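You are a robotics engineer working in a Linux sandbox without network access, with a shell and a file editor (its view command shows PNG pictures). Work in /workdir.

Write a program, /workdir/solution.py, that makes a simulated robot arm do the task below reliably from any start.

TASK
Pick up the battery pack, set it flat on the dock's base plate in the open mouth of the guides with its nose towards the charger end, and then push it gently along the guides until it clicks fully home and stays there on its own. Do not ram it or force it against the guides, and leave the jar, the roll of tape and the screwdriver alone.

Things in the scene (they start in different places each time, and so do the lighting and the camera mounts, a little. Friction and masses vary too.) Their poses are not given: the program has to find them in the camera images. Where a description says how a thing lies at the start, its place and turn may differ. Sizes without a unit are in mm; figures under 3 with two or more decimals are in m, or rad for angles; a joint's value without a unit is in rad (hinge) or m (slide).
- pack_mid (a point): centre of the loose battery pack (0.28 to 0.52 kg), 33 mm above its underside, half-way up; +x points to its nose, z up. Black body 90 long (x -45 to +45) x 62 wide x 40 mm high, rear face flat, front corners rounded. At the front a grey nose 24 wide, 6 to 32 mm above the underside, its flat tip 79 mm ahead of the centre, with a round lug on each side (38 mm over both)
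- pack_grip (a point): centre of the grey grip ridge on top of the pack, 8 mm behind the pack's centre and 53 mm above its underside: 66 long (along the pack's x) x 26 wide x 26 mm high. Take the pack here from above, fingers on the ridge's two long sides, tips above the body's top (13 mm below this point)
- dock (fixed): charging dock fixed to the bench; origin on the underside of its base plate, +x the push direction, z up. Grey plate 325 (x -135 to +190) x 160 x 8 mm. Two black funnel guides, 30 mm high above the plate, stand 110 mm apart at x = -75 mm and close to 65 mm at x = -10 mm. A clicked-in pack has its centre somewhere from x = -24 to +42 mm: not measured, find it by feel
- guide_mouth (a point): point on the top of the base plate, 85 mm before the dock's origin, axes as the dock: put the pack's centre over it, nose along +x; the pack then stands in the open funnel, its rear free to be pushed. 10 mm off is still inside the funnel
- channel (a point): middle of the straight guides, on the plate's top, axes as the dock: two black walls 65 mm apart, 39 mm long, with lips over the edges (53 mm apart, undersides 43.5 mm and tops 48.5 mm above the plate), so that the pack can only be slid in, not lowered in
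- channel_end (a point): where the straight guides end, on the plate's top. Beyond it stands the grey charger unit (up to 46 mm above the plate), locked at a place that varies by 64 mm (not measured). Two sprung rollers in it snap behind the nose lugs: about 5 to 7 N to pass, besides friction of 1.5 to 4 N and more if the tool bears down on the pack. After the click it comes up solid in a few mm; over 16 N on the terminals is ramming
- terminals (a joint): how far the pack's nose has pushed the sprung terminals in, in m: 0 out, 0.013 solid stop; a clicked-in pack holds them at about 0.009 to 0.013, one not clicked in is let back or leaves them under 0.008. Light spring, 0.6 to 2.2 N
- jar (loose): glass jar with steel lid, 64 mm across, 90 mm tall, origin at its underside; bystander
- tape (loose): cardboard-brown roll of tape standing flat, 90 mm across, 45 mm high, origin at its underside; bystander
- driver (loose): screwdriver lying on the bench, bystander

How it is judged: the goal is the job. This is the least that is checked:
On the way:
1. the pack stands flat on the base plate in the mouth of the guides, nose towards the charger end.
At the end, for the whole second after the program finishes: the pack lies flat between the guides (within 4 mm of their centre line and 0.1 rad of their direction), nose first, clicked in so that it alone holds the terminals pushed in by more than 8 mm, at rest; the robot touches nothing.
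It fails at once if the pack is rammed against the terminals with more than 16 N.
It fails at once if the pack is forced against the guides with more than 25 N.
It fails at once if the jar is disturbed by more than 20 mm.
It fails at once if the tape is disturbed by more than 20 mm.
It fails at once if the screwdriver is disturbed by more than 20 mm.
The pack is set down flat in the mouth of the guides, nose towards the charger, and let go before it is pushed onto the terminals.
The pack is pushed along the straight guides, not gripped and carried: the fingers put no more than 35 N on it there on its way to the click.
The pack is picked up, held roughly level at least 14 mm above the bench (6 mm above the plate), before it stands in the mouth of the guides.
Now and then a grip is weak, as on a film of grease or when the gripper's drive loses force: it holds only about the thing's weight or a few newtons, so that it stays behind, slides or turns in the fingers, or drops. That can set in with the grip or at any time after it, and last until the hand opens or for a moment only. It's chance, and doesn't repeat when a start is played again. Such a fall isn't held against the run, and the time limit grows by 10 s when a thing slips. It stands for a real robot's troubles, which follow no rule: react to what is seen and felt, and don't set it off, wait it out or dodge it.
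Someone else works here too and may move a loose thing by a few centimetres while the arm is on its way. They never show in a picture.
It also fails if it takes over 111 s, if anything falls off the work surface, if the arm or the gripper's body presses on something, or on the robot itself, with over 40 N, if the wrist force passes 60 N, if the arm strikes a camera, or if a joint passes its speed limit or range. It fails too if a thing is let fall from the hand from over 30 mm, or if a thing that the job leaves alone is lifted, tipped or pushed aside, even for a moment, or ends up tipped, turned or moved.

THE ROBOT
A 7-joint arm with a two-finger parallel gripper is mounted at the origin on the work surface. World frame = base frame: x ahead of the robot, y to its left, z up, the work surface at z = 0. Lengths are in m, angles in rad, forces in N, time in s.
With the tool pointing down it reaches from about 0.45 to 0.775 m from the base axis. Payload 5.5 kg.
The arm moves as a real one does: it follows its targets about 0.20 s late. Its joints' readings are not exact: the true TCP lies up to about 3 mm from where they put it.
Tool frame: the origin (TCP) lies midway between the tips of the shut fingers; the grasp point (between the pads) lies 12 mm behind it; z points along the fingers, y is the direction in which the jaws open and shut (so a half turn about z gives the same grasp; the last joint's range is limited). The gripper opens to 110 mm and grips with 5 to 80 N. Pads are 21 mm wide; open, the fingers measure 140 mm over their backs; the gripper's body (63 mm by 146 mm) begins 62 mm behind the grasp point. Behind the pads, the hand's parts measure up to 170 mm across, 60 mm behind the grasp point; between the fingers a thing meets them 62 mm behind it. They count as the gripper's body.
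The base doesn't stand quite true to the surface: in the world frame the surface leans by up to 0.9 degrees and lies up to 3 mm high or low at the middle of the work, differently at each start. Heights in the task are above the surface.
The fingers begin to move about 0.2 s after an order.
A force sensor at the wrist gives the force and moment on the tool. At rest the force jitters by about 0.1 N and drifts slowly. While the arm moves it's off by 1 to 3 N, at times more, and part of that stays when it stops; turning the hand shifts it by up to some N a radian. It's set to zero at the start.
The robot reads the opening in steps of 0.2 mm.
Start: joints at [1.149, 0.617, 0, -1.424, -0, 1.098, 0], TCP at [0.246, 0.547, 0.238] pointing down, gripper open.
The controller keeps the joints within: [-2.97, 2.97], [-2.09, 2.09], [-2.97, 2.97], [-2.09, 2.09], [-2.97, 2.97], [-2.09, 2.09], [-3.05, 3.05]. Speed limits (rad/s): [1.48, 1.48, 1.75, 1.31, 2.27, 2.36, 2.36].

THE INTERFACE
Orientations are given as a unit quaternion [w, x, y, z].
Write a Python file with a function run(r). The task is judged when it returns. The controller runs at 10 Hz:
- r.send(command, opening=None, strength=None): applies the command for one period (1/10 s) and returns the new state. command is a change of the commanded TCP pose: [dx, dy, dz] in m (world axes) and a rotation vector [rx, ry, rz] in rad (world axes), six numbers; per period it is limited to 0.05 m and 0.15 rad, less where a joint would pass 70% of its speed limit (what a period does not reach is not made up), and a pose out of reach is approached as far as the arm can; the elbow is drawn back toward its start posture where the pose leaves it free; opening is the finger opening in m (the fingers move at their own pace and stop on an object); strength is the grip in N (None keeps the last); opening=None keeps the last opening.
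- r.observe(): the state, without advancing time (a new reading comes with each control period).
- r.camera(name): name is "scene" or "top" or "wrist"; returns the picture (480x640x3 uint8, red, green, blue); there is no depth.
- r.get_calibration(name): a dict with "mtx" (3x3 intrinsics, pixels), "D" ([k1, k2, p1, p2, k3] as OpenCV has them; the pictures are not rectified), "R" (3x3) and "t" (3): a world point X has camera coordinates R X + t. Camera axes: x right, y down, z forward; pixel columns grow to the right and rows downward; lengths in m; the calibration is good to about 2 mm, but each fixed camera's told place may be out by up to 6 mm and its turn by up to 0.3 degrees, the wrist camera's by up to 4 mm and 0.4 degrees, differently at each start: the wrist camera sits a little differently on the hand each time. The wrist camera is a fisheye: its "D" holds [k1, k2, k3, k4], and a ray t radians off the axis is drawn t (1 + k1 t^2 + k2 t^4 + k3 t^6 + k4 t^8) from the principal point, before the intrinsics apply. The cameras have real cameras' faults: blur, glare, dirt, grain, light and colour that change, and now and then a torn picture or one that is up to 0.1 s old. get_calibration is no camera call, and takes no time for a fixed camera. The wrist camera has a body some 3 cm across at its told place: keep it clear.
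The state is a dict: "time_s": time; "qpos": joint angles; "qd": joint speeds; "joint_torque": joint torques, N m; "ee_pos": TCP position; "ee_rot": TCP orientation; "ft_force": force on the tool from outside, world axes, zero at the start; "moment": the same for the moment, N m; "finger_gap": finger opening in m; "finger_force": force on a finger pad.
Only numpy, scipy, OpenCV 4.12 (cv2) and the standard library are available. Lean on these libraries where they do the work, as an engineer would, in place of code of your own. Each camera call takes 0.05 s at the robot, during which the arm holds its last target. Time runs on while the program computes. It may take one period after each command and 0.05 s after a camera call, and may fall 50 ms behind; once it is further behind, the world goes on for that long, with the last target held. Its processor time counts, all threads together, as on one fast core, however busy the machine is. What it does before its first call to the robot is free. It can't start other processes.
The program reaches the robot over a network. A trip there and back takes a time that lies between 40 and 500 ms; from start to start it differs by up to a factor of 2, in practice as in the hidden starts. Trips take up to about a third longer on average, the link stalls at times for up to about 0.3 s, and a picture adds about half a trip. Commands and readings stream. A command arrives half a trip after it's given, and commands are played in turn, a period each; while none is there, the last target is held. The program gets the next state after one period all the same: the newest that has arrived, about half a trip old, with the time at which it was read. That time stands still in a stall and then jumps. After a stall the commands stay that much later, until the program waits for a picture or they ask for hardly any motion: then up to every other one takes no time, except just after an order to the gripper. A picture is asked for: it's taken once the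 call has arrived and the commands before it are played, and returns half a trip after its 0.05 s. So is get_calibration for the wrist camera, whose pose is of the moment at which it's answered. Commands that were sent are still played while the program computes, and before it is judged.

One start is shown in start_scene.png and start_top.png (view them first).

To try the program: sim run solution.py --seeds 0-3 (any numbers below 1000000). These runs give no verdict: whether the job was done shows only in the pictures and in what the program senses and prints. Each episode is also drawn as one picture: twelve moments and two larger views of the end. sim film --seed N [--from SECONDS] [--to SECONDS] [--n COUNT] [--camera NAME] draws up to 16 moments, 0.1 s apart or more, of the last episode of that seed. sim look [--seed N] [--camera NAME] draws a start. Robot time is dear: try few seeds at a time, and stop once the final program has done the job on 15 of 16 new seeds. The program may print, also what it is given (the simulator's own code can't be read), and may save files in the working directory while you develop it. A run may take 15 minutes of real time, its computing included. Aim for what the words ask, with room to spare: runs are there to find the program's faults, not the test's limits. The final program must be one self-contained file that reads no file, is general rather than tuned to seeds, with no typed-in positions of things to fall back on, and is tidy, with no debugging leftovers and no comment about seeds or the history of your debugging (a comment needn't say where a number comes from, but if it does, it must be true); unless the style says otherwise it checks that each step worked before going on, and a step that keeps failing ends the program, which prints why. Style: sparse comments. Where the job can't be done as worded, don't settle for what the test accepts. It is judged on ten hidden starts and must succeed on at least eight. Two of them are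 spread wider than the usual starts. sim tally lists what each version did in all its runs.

View /workdir/start_scene.png

View /workdir/start_top.png

```bash
cd /workdir; ls -la; sim --help; sim run --help; sim look --help; sim film --help; python3 -V; nproc; python3 -c "import scipy, cv2, numpy; print(scipy.__version__, cv2.__version__, numpy.__version__)"
```

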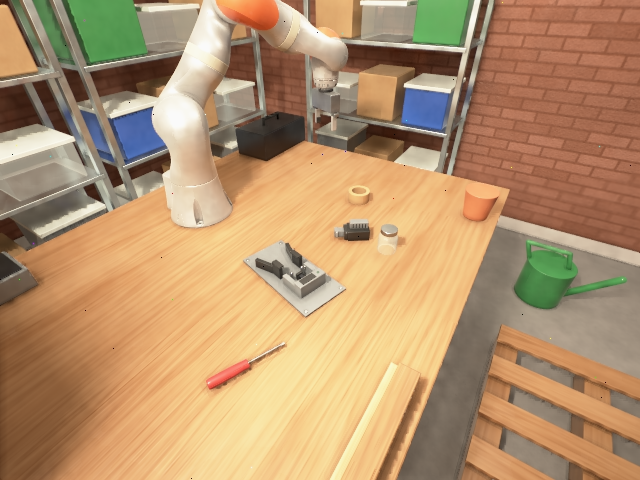

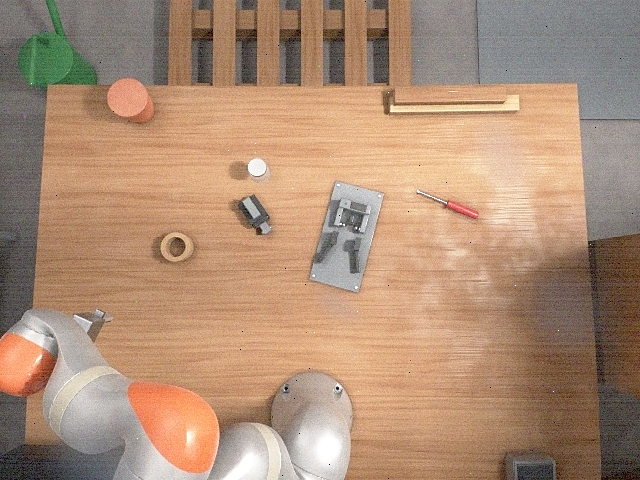

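```text
total 1040
drwxr-xr-x  3 agent agent   4096 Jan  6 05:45 .
drwxr-xr-x 23 root  root    4096 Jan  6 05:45 ..
drwxr-xr-x  2 agent agent   4096 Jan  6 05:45 pics
-rw-r--r--  1 agent agent 406749 Jan  1  1970 start_scene.png
-rw-r--r--  1 agent agent 641413 Jan  1  1970 start_top.png
usage: sim [-h] {run,look,film,tally} ...

positional arguments:
  {run,look,film,tally}

options:
  -h, --help            show this help message and exit
usage: sim run [-h] [--seeds SEEDS] [--film] program

positional arguments:
  program

options:
  -h, --help     show this help message and exit
  --seeds SEEDS
  --film
usage: sim look [-h] [--seed SEED] [--camera CAMERA]

options:
  -h, --help       show this help message and exit
  --seed SEED
  --camera CAMERA
usage: sim film [-h] [--seed SEED] [--from START] [--to STOP] [--n N]
                [--camera CAMERA]

options:
  -h, --help       show this help message and exit
  --seed SEED
  --from START
  --to STOP
  --n N
  --camera CAMERA
Python 3.13.15
4
1.16.1 4.12.0 2.3.5
```

```bash
cd /workdir; for s in 1 2 3 4 5 6 7 8 9 10 11 12; do sim look --seed $s --camera top; done; sim look --seed 1 --camera wrist; ls pics; sim tally
```

```text
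picture: /workdir/pics/look_1.png
picture: /workdir/pics/look_2.png
picture: /workdir/pics/look_3.png
picture: /workdir/pics/look_4.png
picture: /workdir/pics/look_5.png
picture: /workdir/pics/look_6.png
picture: /workdir/pics/look_7.png
picture: /workdir/pics/look_8.png
picture: /workdir/pics/look_9.png
picture: /workdir/pics/look_10.png
picture: /workdir/pics/look_11.png
picture: /workdir/pics/look_12.png
picture: /workdir/pics/look_13.png
look_1.png
look_10.png
look_11.png
look_12.png
look_13.png
look_2.png
look_3.png
look_4.png
look_5.png
look_6.png
look_7.png
look_8.png
look_9.png
no runs yet
```

```bash
cd /workdir; mkdir -p dev; python3 -c "
import cv2,numpy as np
im=[cv2.imread(f'pics/look_{i}.png') for i in range(1,13)]
print(im[0].shape)
cv2.imwrite('dev/m.png',np.vstack([np.hstack(im[i*3:i*3+3]) for i in range(4)]))"
```

View /workdir/dev/m.png

View /workdir/pics/look_13.png

```text
(480, 640, 3)
```

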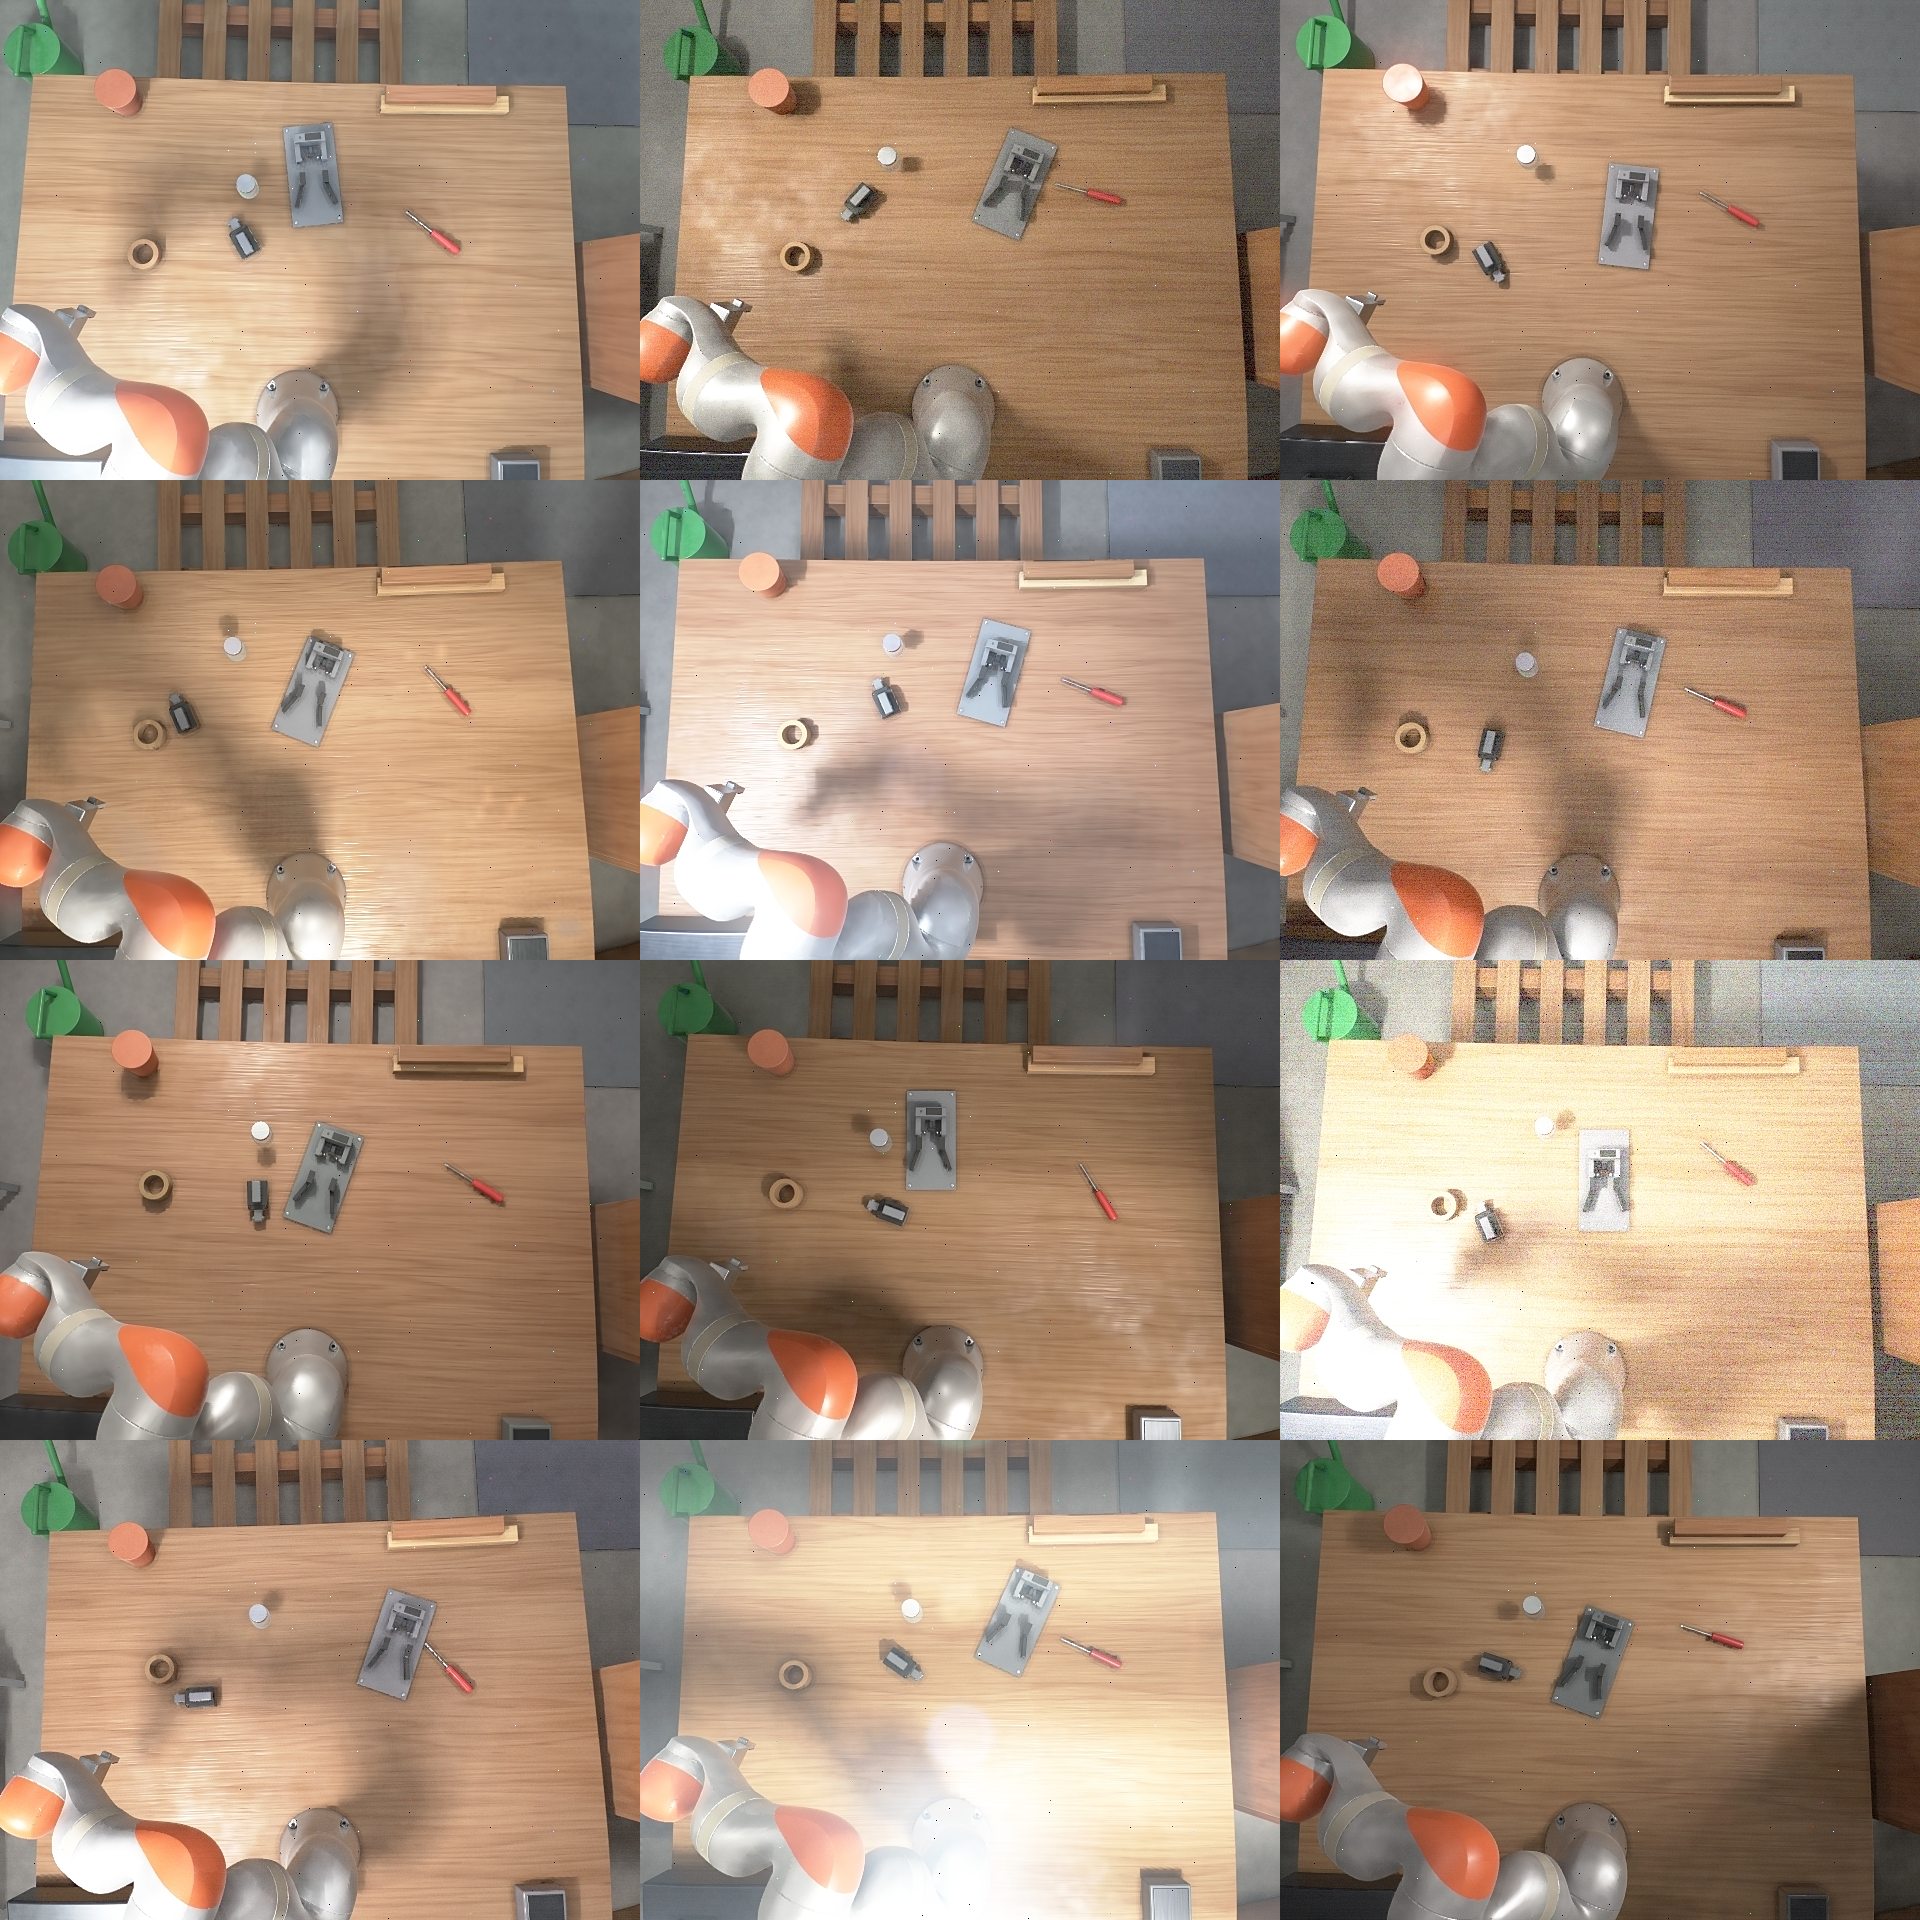

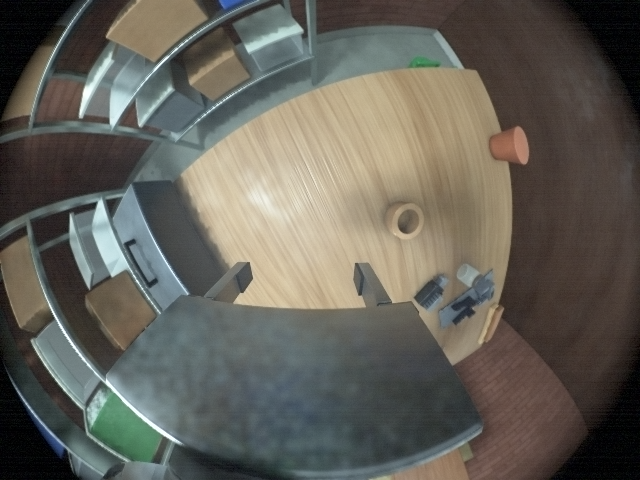

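```bash
cd /workdir; cat > dev/survey.py <<'E'
import numpy as np, cv2, pickle
from scipy.spatial.transform import Rotation as Rot
np.set_printoptions(precision=4,suppress=True,linewidth=160)
def q2r(q): return Rot.from_quat([q[1],q[2],q[3],q[0]])
def run(r):
    D=[];log=[]
    s=r.observe(); print(s)
    def snap(n):
        t0=r.observe()['time_s']
        im=r.camera(n); c=r.get_calibration(n); s=r.observe()
        D.append((n,im,c,s)); print(n,t0,s['time_s'],s['ee_pos'],s['qpos'],s['ft_force'])
        return c
    for n in('top','scene','wrist'): print(snap(n))
    c=D[0][2]
    def back(u,v,z):
        p=cv2.undistortPoints(np.array([[[u,v]]],float),np.array(c['mtx']),np.array(c['D'])).ravel()
        R=np.array(c['R']);o=-R.T@np.array(c['t']);d=R.T@np.r_[p,1];return o+d*(z-o[2])/d[2]
    pk=back(244,241,.06);dk=back(315,195,.01);print(pk,dk)
    P=np.array(s['ee_pos']);Q=q2r(s['ee_rot']);print(Q.as_matrix())
    def go(p,yaw,op=None,v=.3):
        nonlocal P,Q
        T=Rot.from_euler('z',yaw)*Rot.from_matrix(np.diag([-1,1,-1.]))
        dp=np.array(p)-P;dr=(T*Q.inv()).as_rotvec()
        n=int(max(np.linalg.norm(dp)/v,np.linalg.norm(dr)/.9,.3)*15)+1
        u=np.diff((1-np.cos(np.linspace(0,np.pi,n+1)))/2)
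        for k in u: log.append((P+0,r.send(np.r_[dp*k,dr*k],op)));P=P+dp*k
        for k in range(8): log.append((P+0,r.send(np.zeros(6),op)))
        Q=T; s=r.observe(); print('err',s['ee_pos']-P,(q2r(s['ee_rot'])*Q.inv()).as_rotvec())
        snap('wrist')
    go([pk[0],pk[1],.22],0);go([pk[0],pk[1],.12],0);go([pk[0],pk[1],.12],1.57)
    go([pk[0],pk[1],.2],0)
    go([dk[0],dk[1],.2],0);go([dk[0],dk[1],.11],0);snap('scene');go([dk[0]-.07,dk[1],.11],0,0.0);snap('scene')
    go([dk[0]+.05,dk[1],.09],0,.11);go([dk[0]+.05,dk[1],.09],1.57,.11);go([dk[0]+.05,dk[1],.09],-1.,.11)
    pickle.dump((D,log),open('dev/survey.pkl','wb'))
E
sim run dev/survey.py --seeds 1
```

```text
seed 1: ran (33.67 s)
  peaks (forces smoothed over 0.04 s; joint_speed as a share of its limit): {'wrist_N': 2.04, 'joint_speed': 0.65}
  printed:
    {'time_s': 0.0, 'qpos': array([ 1.149 ,  0.6173,  0.    , -1.4244,  0.    ,  1.0983, -0.    ]), 'qd': array([-0.0011,  0.    ,  0.0013,  0.0011,  0.0007,  0.0005,  0.0005]), 'joint_torque': array([ -0.6843, -60.0899,  -0.8188,  24.7962,  -0.6635,  -0.0191,   0.0039]), 'ee_pos': array([0.2456, 0.5474, 0.2375]), 'ee_rot': array([ 0.0007, -0.5434,  0.8395,  0.0004]), 'ft_force': array([0., 0., 0.]), 'moment': array([ 0.0022, -0.005 ,  0.0015]), 'finger_force': 0.0, 'finger_gap': 0.110442}
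    top 0.0 0.1917 [0.2457 0.5474 0.2375] [ 1.149   0.6173 -0.     -1.4244 -0.      1.0983  0.    ] [ 0.0346 -0.0176 -0.0918]
    {'mtx': array([[485. ,   0. , 310.5],
           [  0. , 485. , 219. ],
           [  0. ,   0. ,   1. ]]), 'D': array([ 0.16, -0.22,  0.  ,  0.  ,  0.  ]), 'R': array([[ 0.0145, -0.9997,  0.0202],
           [-0.9931, -0.0167, -0.1164],
           [ 0.1167, -0.0184, -0.993 ]]), 't': array([-0.0327,  0.5676,  1.4597])}
    scene 0.1917 0.475 [0.2456 0.5474 0.2375] [ 1.149   0.6173  0.     -1.4244 -0.      1.0983  0.    ] [ 0.001  -0.0344 -0.1051]
    {'mtx': array([[336.7111,   0.    , 319.5   ],
           [  0.    , 336.7111, 239.5   ],
           [  0.    ,   0.    ,   1.    ]]), 'D': array([ 0.003 , -0.0001,  0.    ,  0.    ,  0.    ]), 'R': array([[ 0.8614,  0.5073, -0.0261],
           [ 0.3036, -0.5554, -0.7742],
           [-0.4072,  0.6589, -0.6324]]), 't': array([-0.4845, -0.153 ,  1.3606])}
    wrist 0.475 0.9 [0.2457 0.5474 0.2375] [ 1.149   0.6173 -0.     -1.4244  0.      1.0983 -0.    ] [ 0.0068 -0.0487 -0.0327]
    {'mtx': array([[152.5 ,   0.  , 320.5 ],
           [  0.  , 152.2 , 237.15],
           [  0.  ,   0.  ,   1.  ]]), 'D': array([ 0.1013, -0.0175,  0.    ,  0.    ]), 'R': array([[ 0.9119, -0.4105,  0.0002],
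           [-0.39  , -0.8663,  0.3121],
           [-0.1279, -0.2846, -0.9501]]), 't': array([-0.0173,  0.5283,  0.5697])}
    [0.4953 0.1746 0.06  ] [ 0.647  -0.0373  0.01  ]
    [[-0.4094 -0.9124  0.0007]
     [-0.9124  0.4094  0.0015]
     [-0.0016  0.     -1.    ]]
    err [-0.  0. -0.] [-0.      0.      0.0001]
    wrist 4.0 4.4333 [0.4954 0.1746 0.22  ] [ 0.4821  0.493  -0.19   -1.69    0.1086  0.9689  0.2527] [-2.2999  0.0851 -0.065 ]
    err [-0.     -0.      0.0001] [-0.  0. -0.]
    wrist 5.8333 6.275 [0.4954 0.1746 0.12  ] [ 0.4143  0.6464 -0.1007 -1.7463  0.0886  0.7533  0.2691] [-2.3891 -0.1712  0.2626]
    err [-0.  0. -0.] [-0.      0.     -0.0001]
    wrist 9.7583 10.2083 [0.4953 0.1746 0.12  ] [ 0.218   0.65    0.1615 -1.7463 -0.1423  0.7567 -1.1193] [0.5259 0.9006 0.2565]
    err [-0. -0. -0.] [-0.      0.      0.0001]
    wrist 13.7083 14.1417 [0.4954 0.1746 0.2   ] [ 0.4434  0.5184 -0.1387 -1.706   0.086   0.9231  0.2707] [-2.4264 -0.1187 -0.0183]
    err [-0.  0. -0.] [-0.  0. -0.]
    wrist 16.3417 16.7667 [ 0.647  -0.0373  0.2   ] [-0.013   0.7656 -0.0755 -1.2721  0.0585  1.106  -0.0938] [-2.4996 -0.2219  0.0385]
    err [-0.     -0.      0.0001] [-0.  0.  0.]
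    wrist 18.0917 18.5167 [ 0.647  -0.0373  0.11  ] [-0.0328  0.8805 -0.0415 -1.3158  0.0394  0.9461 -0.0823] [-2.2158 -0.1704  0.2387]
    scene 18.5167 18.7833 [ 0.647  -0.0373  0.11  ] [-0.033   0.8805 -0.0412 -1.3158  0.0391  0.9461 -0.0821] [-2.3792 -0.1592  0.142 ]
    err [ 0.0001 -0.      0.    ] [ 0. -0. -0.]
    wrist 20.075 20.5417 [ 0.577  -0.0373  0.11  ] [-0.0467  0.7508 -0.0258 -1.5736  0.0241  0.8176 -0.082 ] [-2.1907 -0.1211 -0.0277]
    scene 20.5417 20.8333 [ 0.577  -0.0373  0.11  ] [-0.0468  0.7507 -0.0256 -1.5736  0.024   0.8176 -0.0819] [-2.2133 -0.4307 -0.0137]
    err [-0.0046 -0.      0.0008] [-0. -0. -0.]
    wrist 22.325 22.75 [ 0.6925 -0.0373  0.0908] [-0.046   1.0029 -0.0151 -1.1253  0.0149  1.0134 -0.0619] [-2.3467 -0.1977  0.1168]
    err [-0.0045 -0.      0.0008] [ 0.      0.     -0.0001]
    wrist 26.25 26.6833 [ 0.6925 -0.0373  0.0908] [-0.1279  1.0074  0.1428 -1.1253 -0.1419  1.018  -1.5464] [0.6679 0.816  0.2693]
    err [-0.0045 -0.      0.0008] [0.     0.     0.0001]
    wrist 31.7833 32.2833 [ 0.6925 -0.0373  0.0908] [ 0.0304  1.0087 -0.1623 -1.1253  0.1612  1.0194  0.8584] [-3.5117  1.5454  0.0955]
seed 1 drawn, picture: /workdir/pics/film_1_1.png
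1 run
```

```bash
cd /workdir; cat > dev/v1.py <<'E'
import pickle,cv2,numpy as np
from scipy.spatial.transform import Rotation as Rot
np.set_printoptions(precision=4,suppress=True,linewidth=160)
D,log=pickle.load(open('dev/survey.pkl','rb'))
W=[d for d in D if d[0]=='wrist']
for n,im,c,s in W:
    q=s['ee_rot'];R=Rot.from_quat([q[1],q[2],q[3],q[0]]).as_matrix()
    o=-c['R'].T@c['t'];print(R.T@(o-s['ee_pos']),(c['R']@R).ravel())
im=[w[1][...,::-1] for w in W[1:10]]
cv2.imwrite('dev/m.png',np.vstack([np.hstack(im[i*3:i*3+3]) for i in range(3)]))
for P,s in log[:45]: print(round(s['time_s'],3),P,s['ee_pos'],s['ft_force'])
E
python3 dev/v1.py
```

View /workdir/dev/m.png

View /workdir/pics/film_1_1.png

```text
[-0.0799 -0.018  -0.1388] [ 0.0012 -1.     -0.0002  0.9496  0.0012 -0.3136  0.3136  0.0002  0.9496]
[-0.0799 -0.018  -0.1388] [ 0.0012 -1.     -0.0002  0.9496  0.0012 -0.3136  0.3136  0.0002  0.9496]
[-0.0799 -0.018  -0.1388] [ 0.0012 -1.     -0.0002  0.9496  0.0012 -0.3136  0.3136  0.0002  0.9496]
[-0.0799 -0.018  -0.1388] [ 0.0012 -1.     -0.0002  0.9496  0.0012 -0.3136  0.3136  0.0002  0.9496]
[-0.0799 -0.018  -0.1388] [ 0.0012 -1.     -0.0002  0.9496  0.0012 -0.3136  0.3136  0.0002  0.9496]
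[-0.0799 -0.018  -0.1388] [ 0.0012 -1.     -0.0002  0.9496  0.0012 -0.3136  0.3136  0.0002  0.9496]
[-0.0799 -0.018  -0.1388] [ 0.0012 -1.     -0.0002  0.9496  0.0012 -0.3136  0.3136  0.0002  0.9496]
[-0.0799 -0.018  -0.1388] [ 0.0012 -1.     -0.0002  0.9496  0.0012 -0.3136  0.3136  0.0002  0.9496]
[-0.0799 -0.018  -0.1388] [ 0.0012 -1.     -0.0002  0.9496  0.0012 -0.3136  0.3136  0.0002  0.9496]
[-0.0799 -0.018  -0.1388] [ 0.0012 -1.     -0.0002  0.9496  0.0012 -0.3136  0.3136  0.0002  0.9496]
[-0.0799 -0.018  -0.1388] [ 0.0012 -1.     -0.0002  0.9496  0.0012 -0.3136  0.3136  0.0002  0.9496]
0.992 [0.2456 0.5474 0.2375] [0.2457 0.5474 0.2375] [-0.0176 -0.0505 -0.3127]
1.1 [0.2468 0.5457 0.2374] [0.2457 0.5474 0.2375] [-0.1804  0.0776  0.0351]
1.175 [0.2503 0.5405 0.2372] [0.2459 0.5471 0.2375] [-0.3763  0.4507 -0.1182]
1.292 [0.256  0.532  0.2368] [0.2472 0.545  0.2374] [-0.4823  0.8005  0.4739]
1.4 [0.2638 0.5203 0.2362] [0.2506 0.5401 0.2371] [-0.1935  0.7614  0.0034]
1.467 [0.2737 0.5056 0.2355] [0.2536 0.5357 0.2369] [-0.3119  1.2416 -0.4262]
1.6 [0.2853 0.4883 0.2347] [0.2625 0.5227 0.2363] [-1.1599  1.5844 -0.6836]
1.692 [0.2985 0.4685 0.2338] [0.2707 0.5106 0.2358] [-0.9639  0.4578 -0.1326]
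1.792 [0.3131 0.4468 0.2328] [0.2816 0.4948 0.235 ] [-1.564   1.1735  0.4176]
1.9 [0.3287 0.4234 0.2317] [0.2952 0.4748 0.2341] [-0.4859  0.7454  0.7603]
1.992 [0.3451 0.3989 0.2305] [0.308  0.456  0.2332] [-1.0268  0.4446 -0.1305]
2.092 [0.362  0.3737 0.2294] [0.3231 0.4338 0.2322] [ 0.0844 -0.3449 -0.2857]
2.2 [0.379  0.3483 0.2282] [0.3398 0.4091 0.231 ] [-0.3828  0.7564 -0.8481]
2.3 [0.3959 0.3231 0.227 ] [0.356  0.3851 0.2299] [-0.1425  0.265   0.1446]
2.383 [0.4123 0.2986 0.2258] [0.3698 0.3646 0.2289] [-0.8468  0.0873  0.414 ]
2.492 [0.4279 0.2752 0.2247] [0.3879 0.3377 0.2276] [-0.8453  0.1867 -0.0346]
2.592 [0.4425 0.2535 0.2237] [0.4042 0.3132 0.2265] [-1.1983  0.3571 -0.0035]
2.7 [0.4557 0.2338 0.2228] [0.4212 0.2877 0.2253] [-1.3796 -1.3499  0.623 ]
2.792 [0.4673 0.2164 0.222 ] [0.4348 0.2673 0.2243] [-1.6711 -0.6749  1.0567]
2.9 [0.4772 0.2017 0.2213] [0.4494 0.245  0.2233] [-1.9006 -0.462  -0.0201]
2.975 [0.485  0.19   0.2207] [0.4586 0.2311 0.2226] [-2.5359 -0.7169 -0.3063]
3.1 [0.4907 0.1815 0.2203] [0.4718 0.2109 0.2217] [-1.7698 -0.9698 -0.16  ]
3.2 [0.4942 0.1763 0.2201] [0.4803 0.1979 0.2211] [-0.9294 -0.8846 -0.7315]
3.292 [0.4953 0.1746 0.22  ] [0.4862 0.1888 0.2207] [-1.4241 -0.1855 -0.5013]
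3.392 [0.4953 0.1746 0.22  ] [0.4907 0.1818 0.2203] [-1.7248 -1.0315 -0.0603]
3.492 [0.4953 0.1746 0.22  ] [0.4933 0.1778 0.2201] [-1.9021 -0.7335 -0.3192]
3.592 [0.4953 0.1746 0.22  ] [0.4945 0.1759 0.2201] [-2.0769 -0.1413 -0.3307]
3.7 [0.4953 0.1746 0.22  ] [0.495  0.1751 0.22  ] [-2.2639 -0.2174 -0.1398]
3.8 [0.4953 0.1746 0.22  ] [0.4952 0.1748 0.22  ] [-2.1281  0.0218 -0.1851]
3.892 [0.4953 0.1746 0.22  ] [0.4953 0.1747 0.22  ] [-2.223  -0.0424 -0.1265]
4.0 [0.4953 0.1746 0.22  ] [0.4953 0.1746 0.22  ] [-2.311   0.1767 -0.1117]
4.525 [0.4953 0.1746 0.22  ] [0.4954 0.1746 0.22  ] [-2.1988  0.2002 -0.1508]
4.642 [0.4953 0.1746 0.2133] [0.4954 0.1746 0.2199] [-2.3408  0.0304  0.5441]
4.733 [0.4953 0.1746 0.195 ] [0.4954 0.1746 0.2183] [-2.2884 -0.1277  0.7235]
4.833 [0.4953 0.1746 0.17  ] [0.4956 0.1747 0.2125] [-2.3335 -0.0658  1.9477]
4.942 [0.4953 0.1746 0.145 ] [0.4958 0.1748 0.1978] [-2.175  -0.1611  1.8073]
5.042 [0.4953 0.1746 0.1267] [0.496  0.1748 0.178 ] [-2.7478  0.0349  0.677 ]
5.133 [0.4953 0.1746 0.12  ] [0.496  0.1748 0.1584] [-1.6911  0.026  -0.3951]
5.242 [0.4953 0.1746 0.12  ] [0.4957 0.1747 0.1391] [-2.1995  0.4433 -2.1542]
5.317 [0.4953 0.1746 0.12  ] [0.4956 0.1746 0.1306] [-2.7062 -0.246  -1.0089]
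5.433 [0.4953 0.1746 0.12  ] [0.4954 0.1746 0.1238] [-2.161  -0.2765 -0.9156]
5.542 [0.4953 0.1746 0.12  ] [0.4953 0.1746 0.1214] [-1.9748 -0.0059 -0.0101]
5.633 [0.4953 0.1746 0.12  ] [0.4953 0.1746 0.1206] [-2.1625  0.0636 -0.0021]
5.733 [0.4953 0.1746 0.12  ] [0.4953 0.1746 0.1202] [-2.3855 -0.0711  0.116 ]
5.833 [0.4953 0.1746 0.12  ] [0.4953 0.1746 0.1201] [-2.3825 -0.208   0.1074]
```

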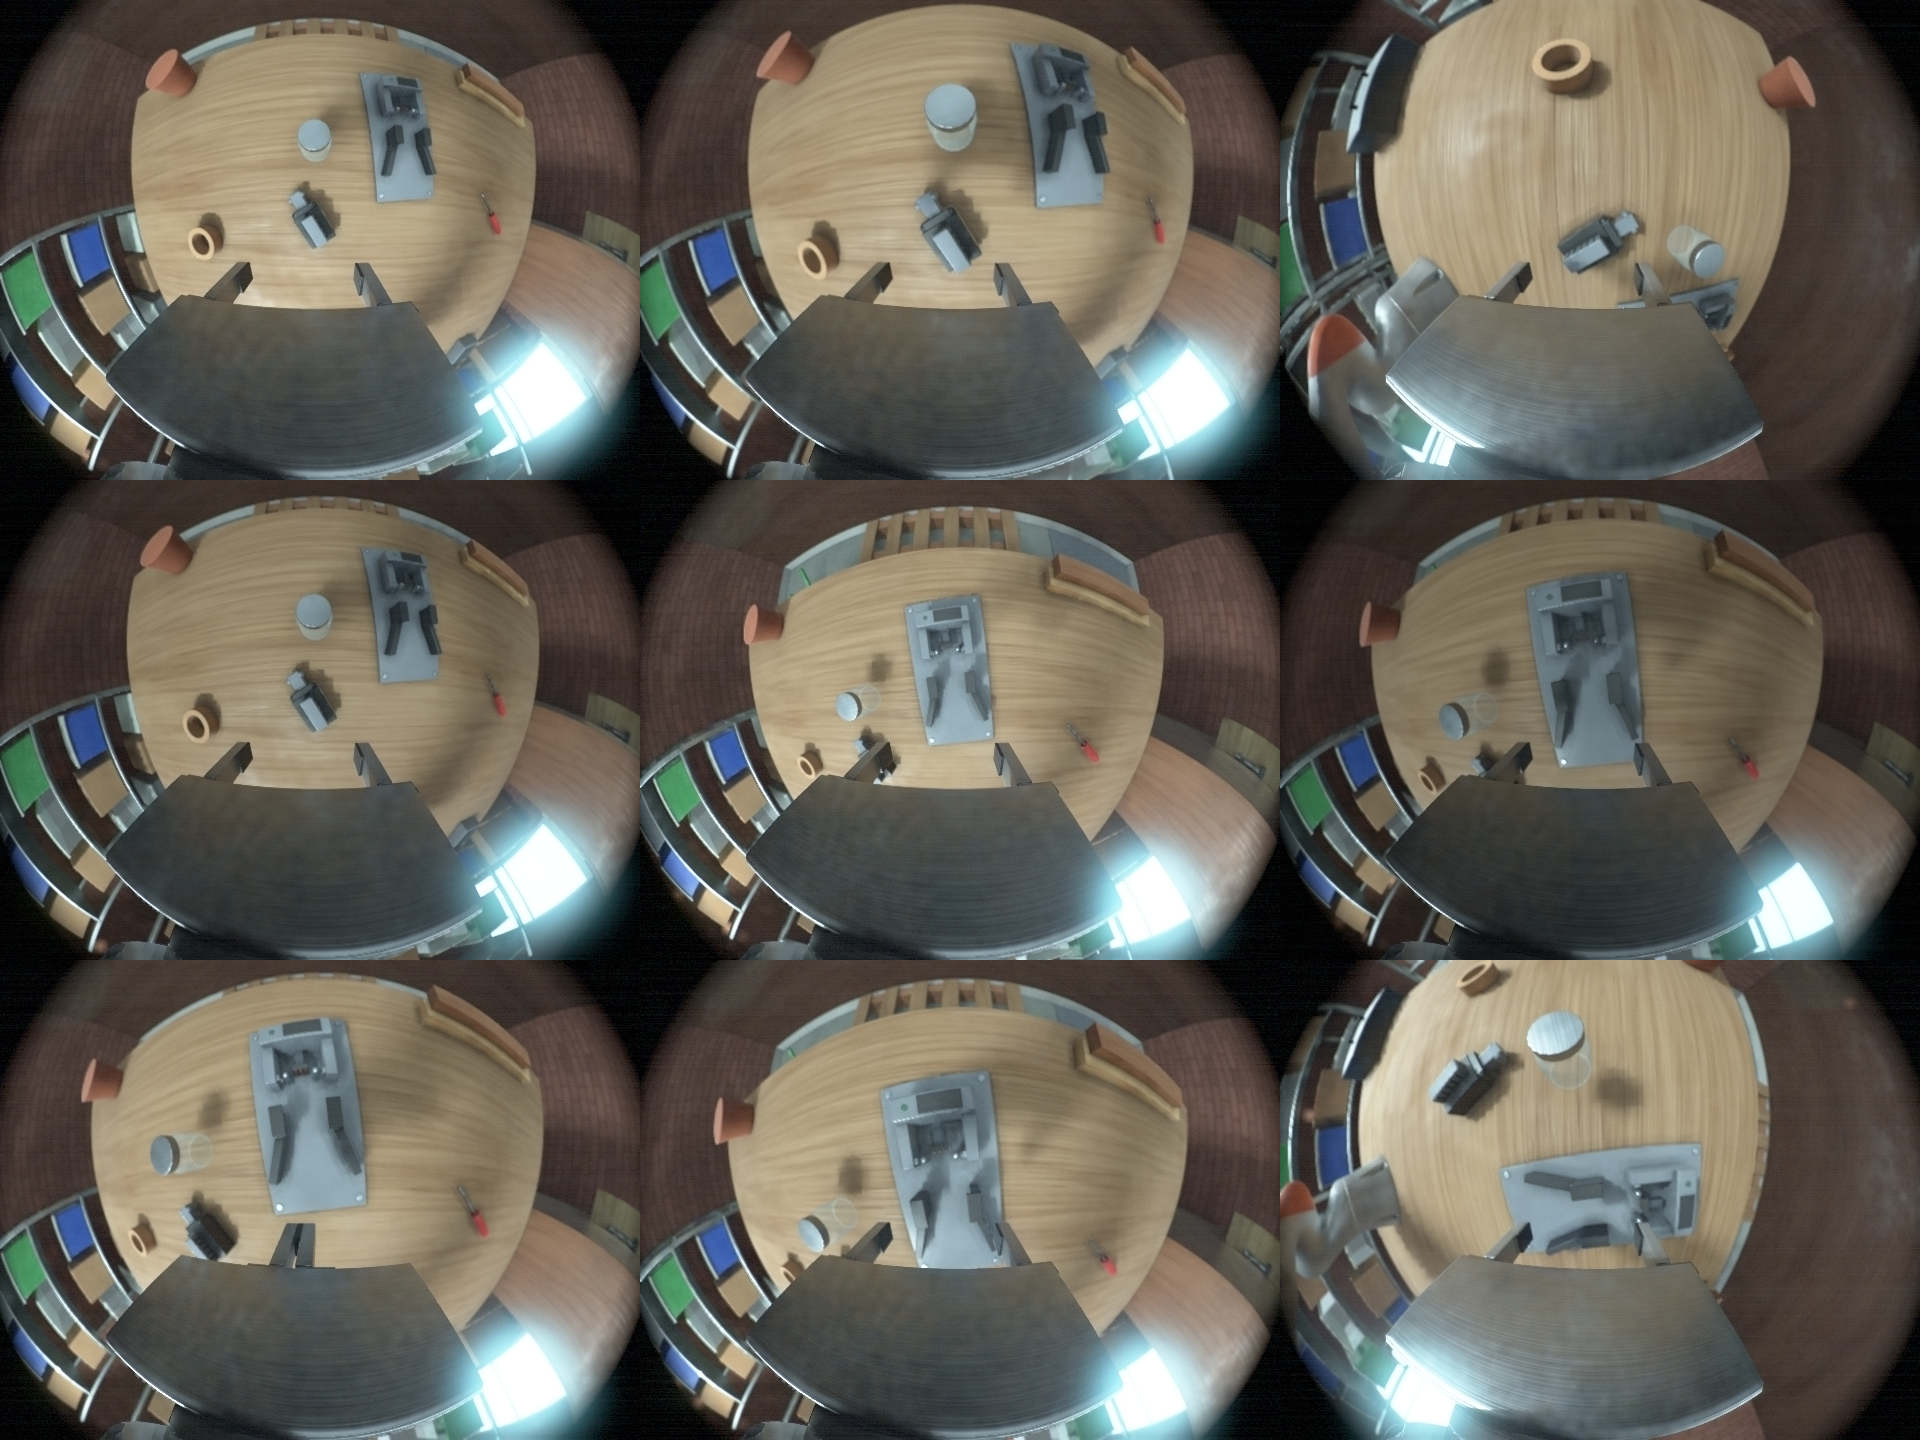

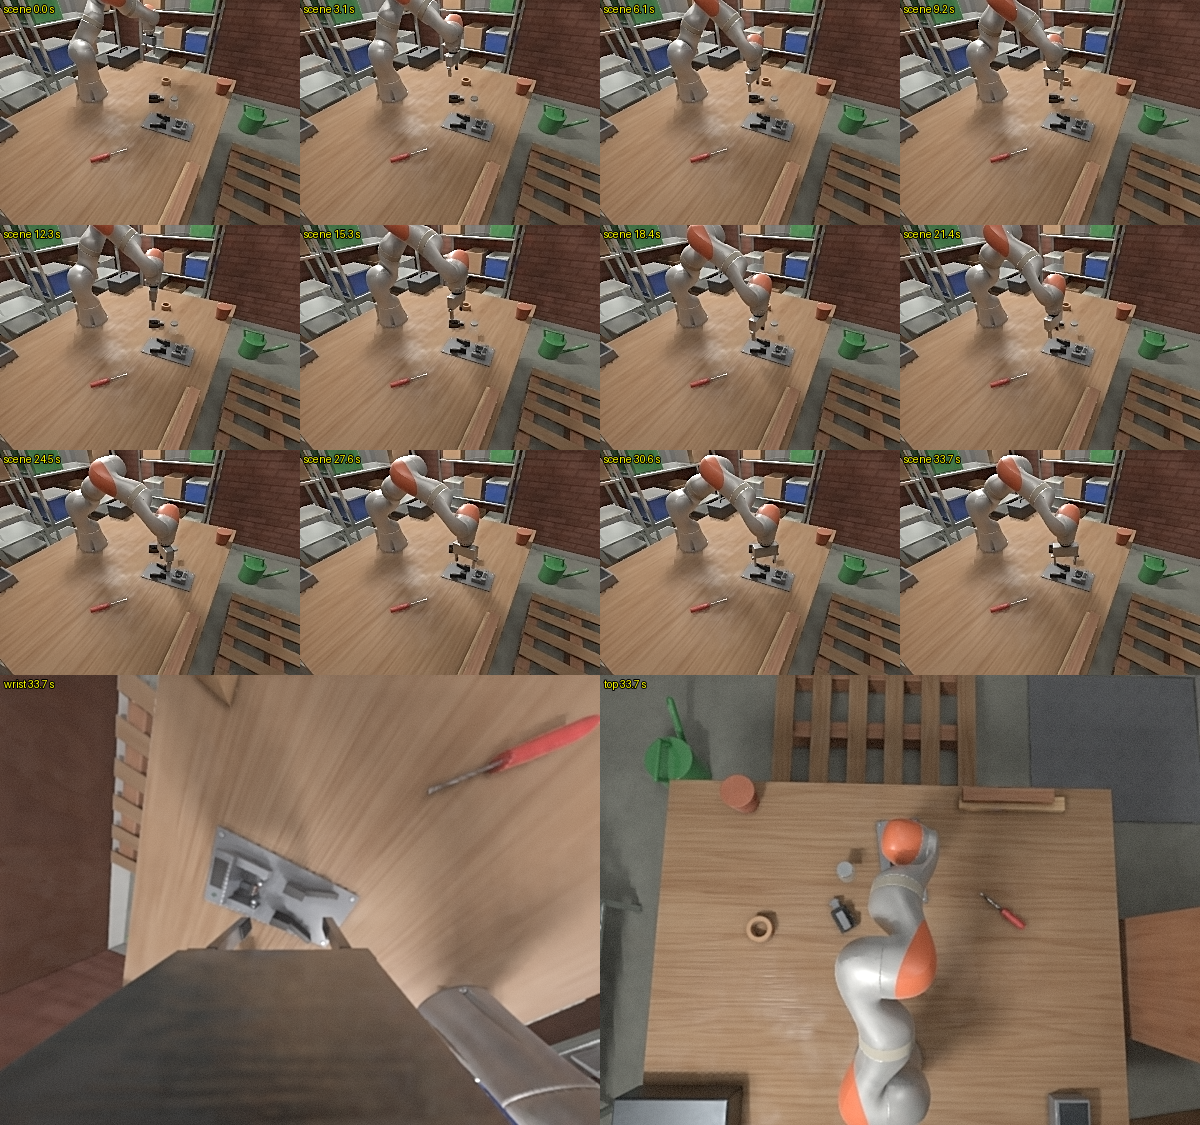

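```bash
cd /workdir; cat > dev/v2.py <<'E'
import pickle,cv2,numpy as np
D,log=pickle.load(open('dev/survey.pkl','rb'))
W=[d for d in D if d[0]=='wrist']
def crop(i,u,v,h,S=640):
    im=W[i][1][...,::-1][v-h:v+h,u-h:u+h]
    im=(255*(np.clip(im/200.,0,1))**.8).astype(np.uint8)
    return cv2.resize(im,(S,S),interpolation=cv2.INTER_CUBIC)
t=[crop(2,312,230,55),crop(3,320,240,55),crop(9,190,125,55),crop(7,310,150,110),crop(8,300,200,100),crop(9,320,230,110)]
cv2.imwrite('dev/m.png',np.vstack([np.hstack(t[:3]),np.hstack(t[3:])]))
E
python3 dev/v2.py
```

View /workdir/dev/m.png

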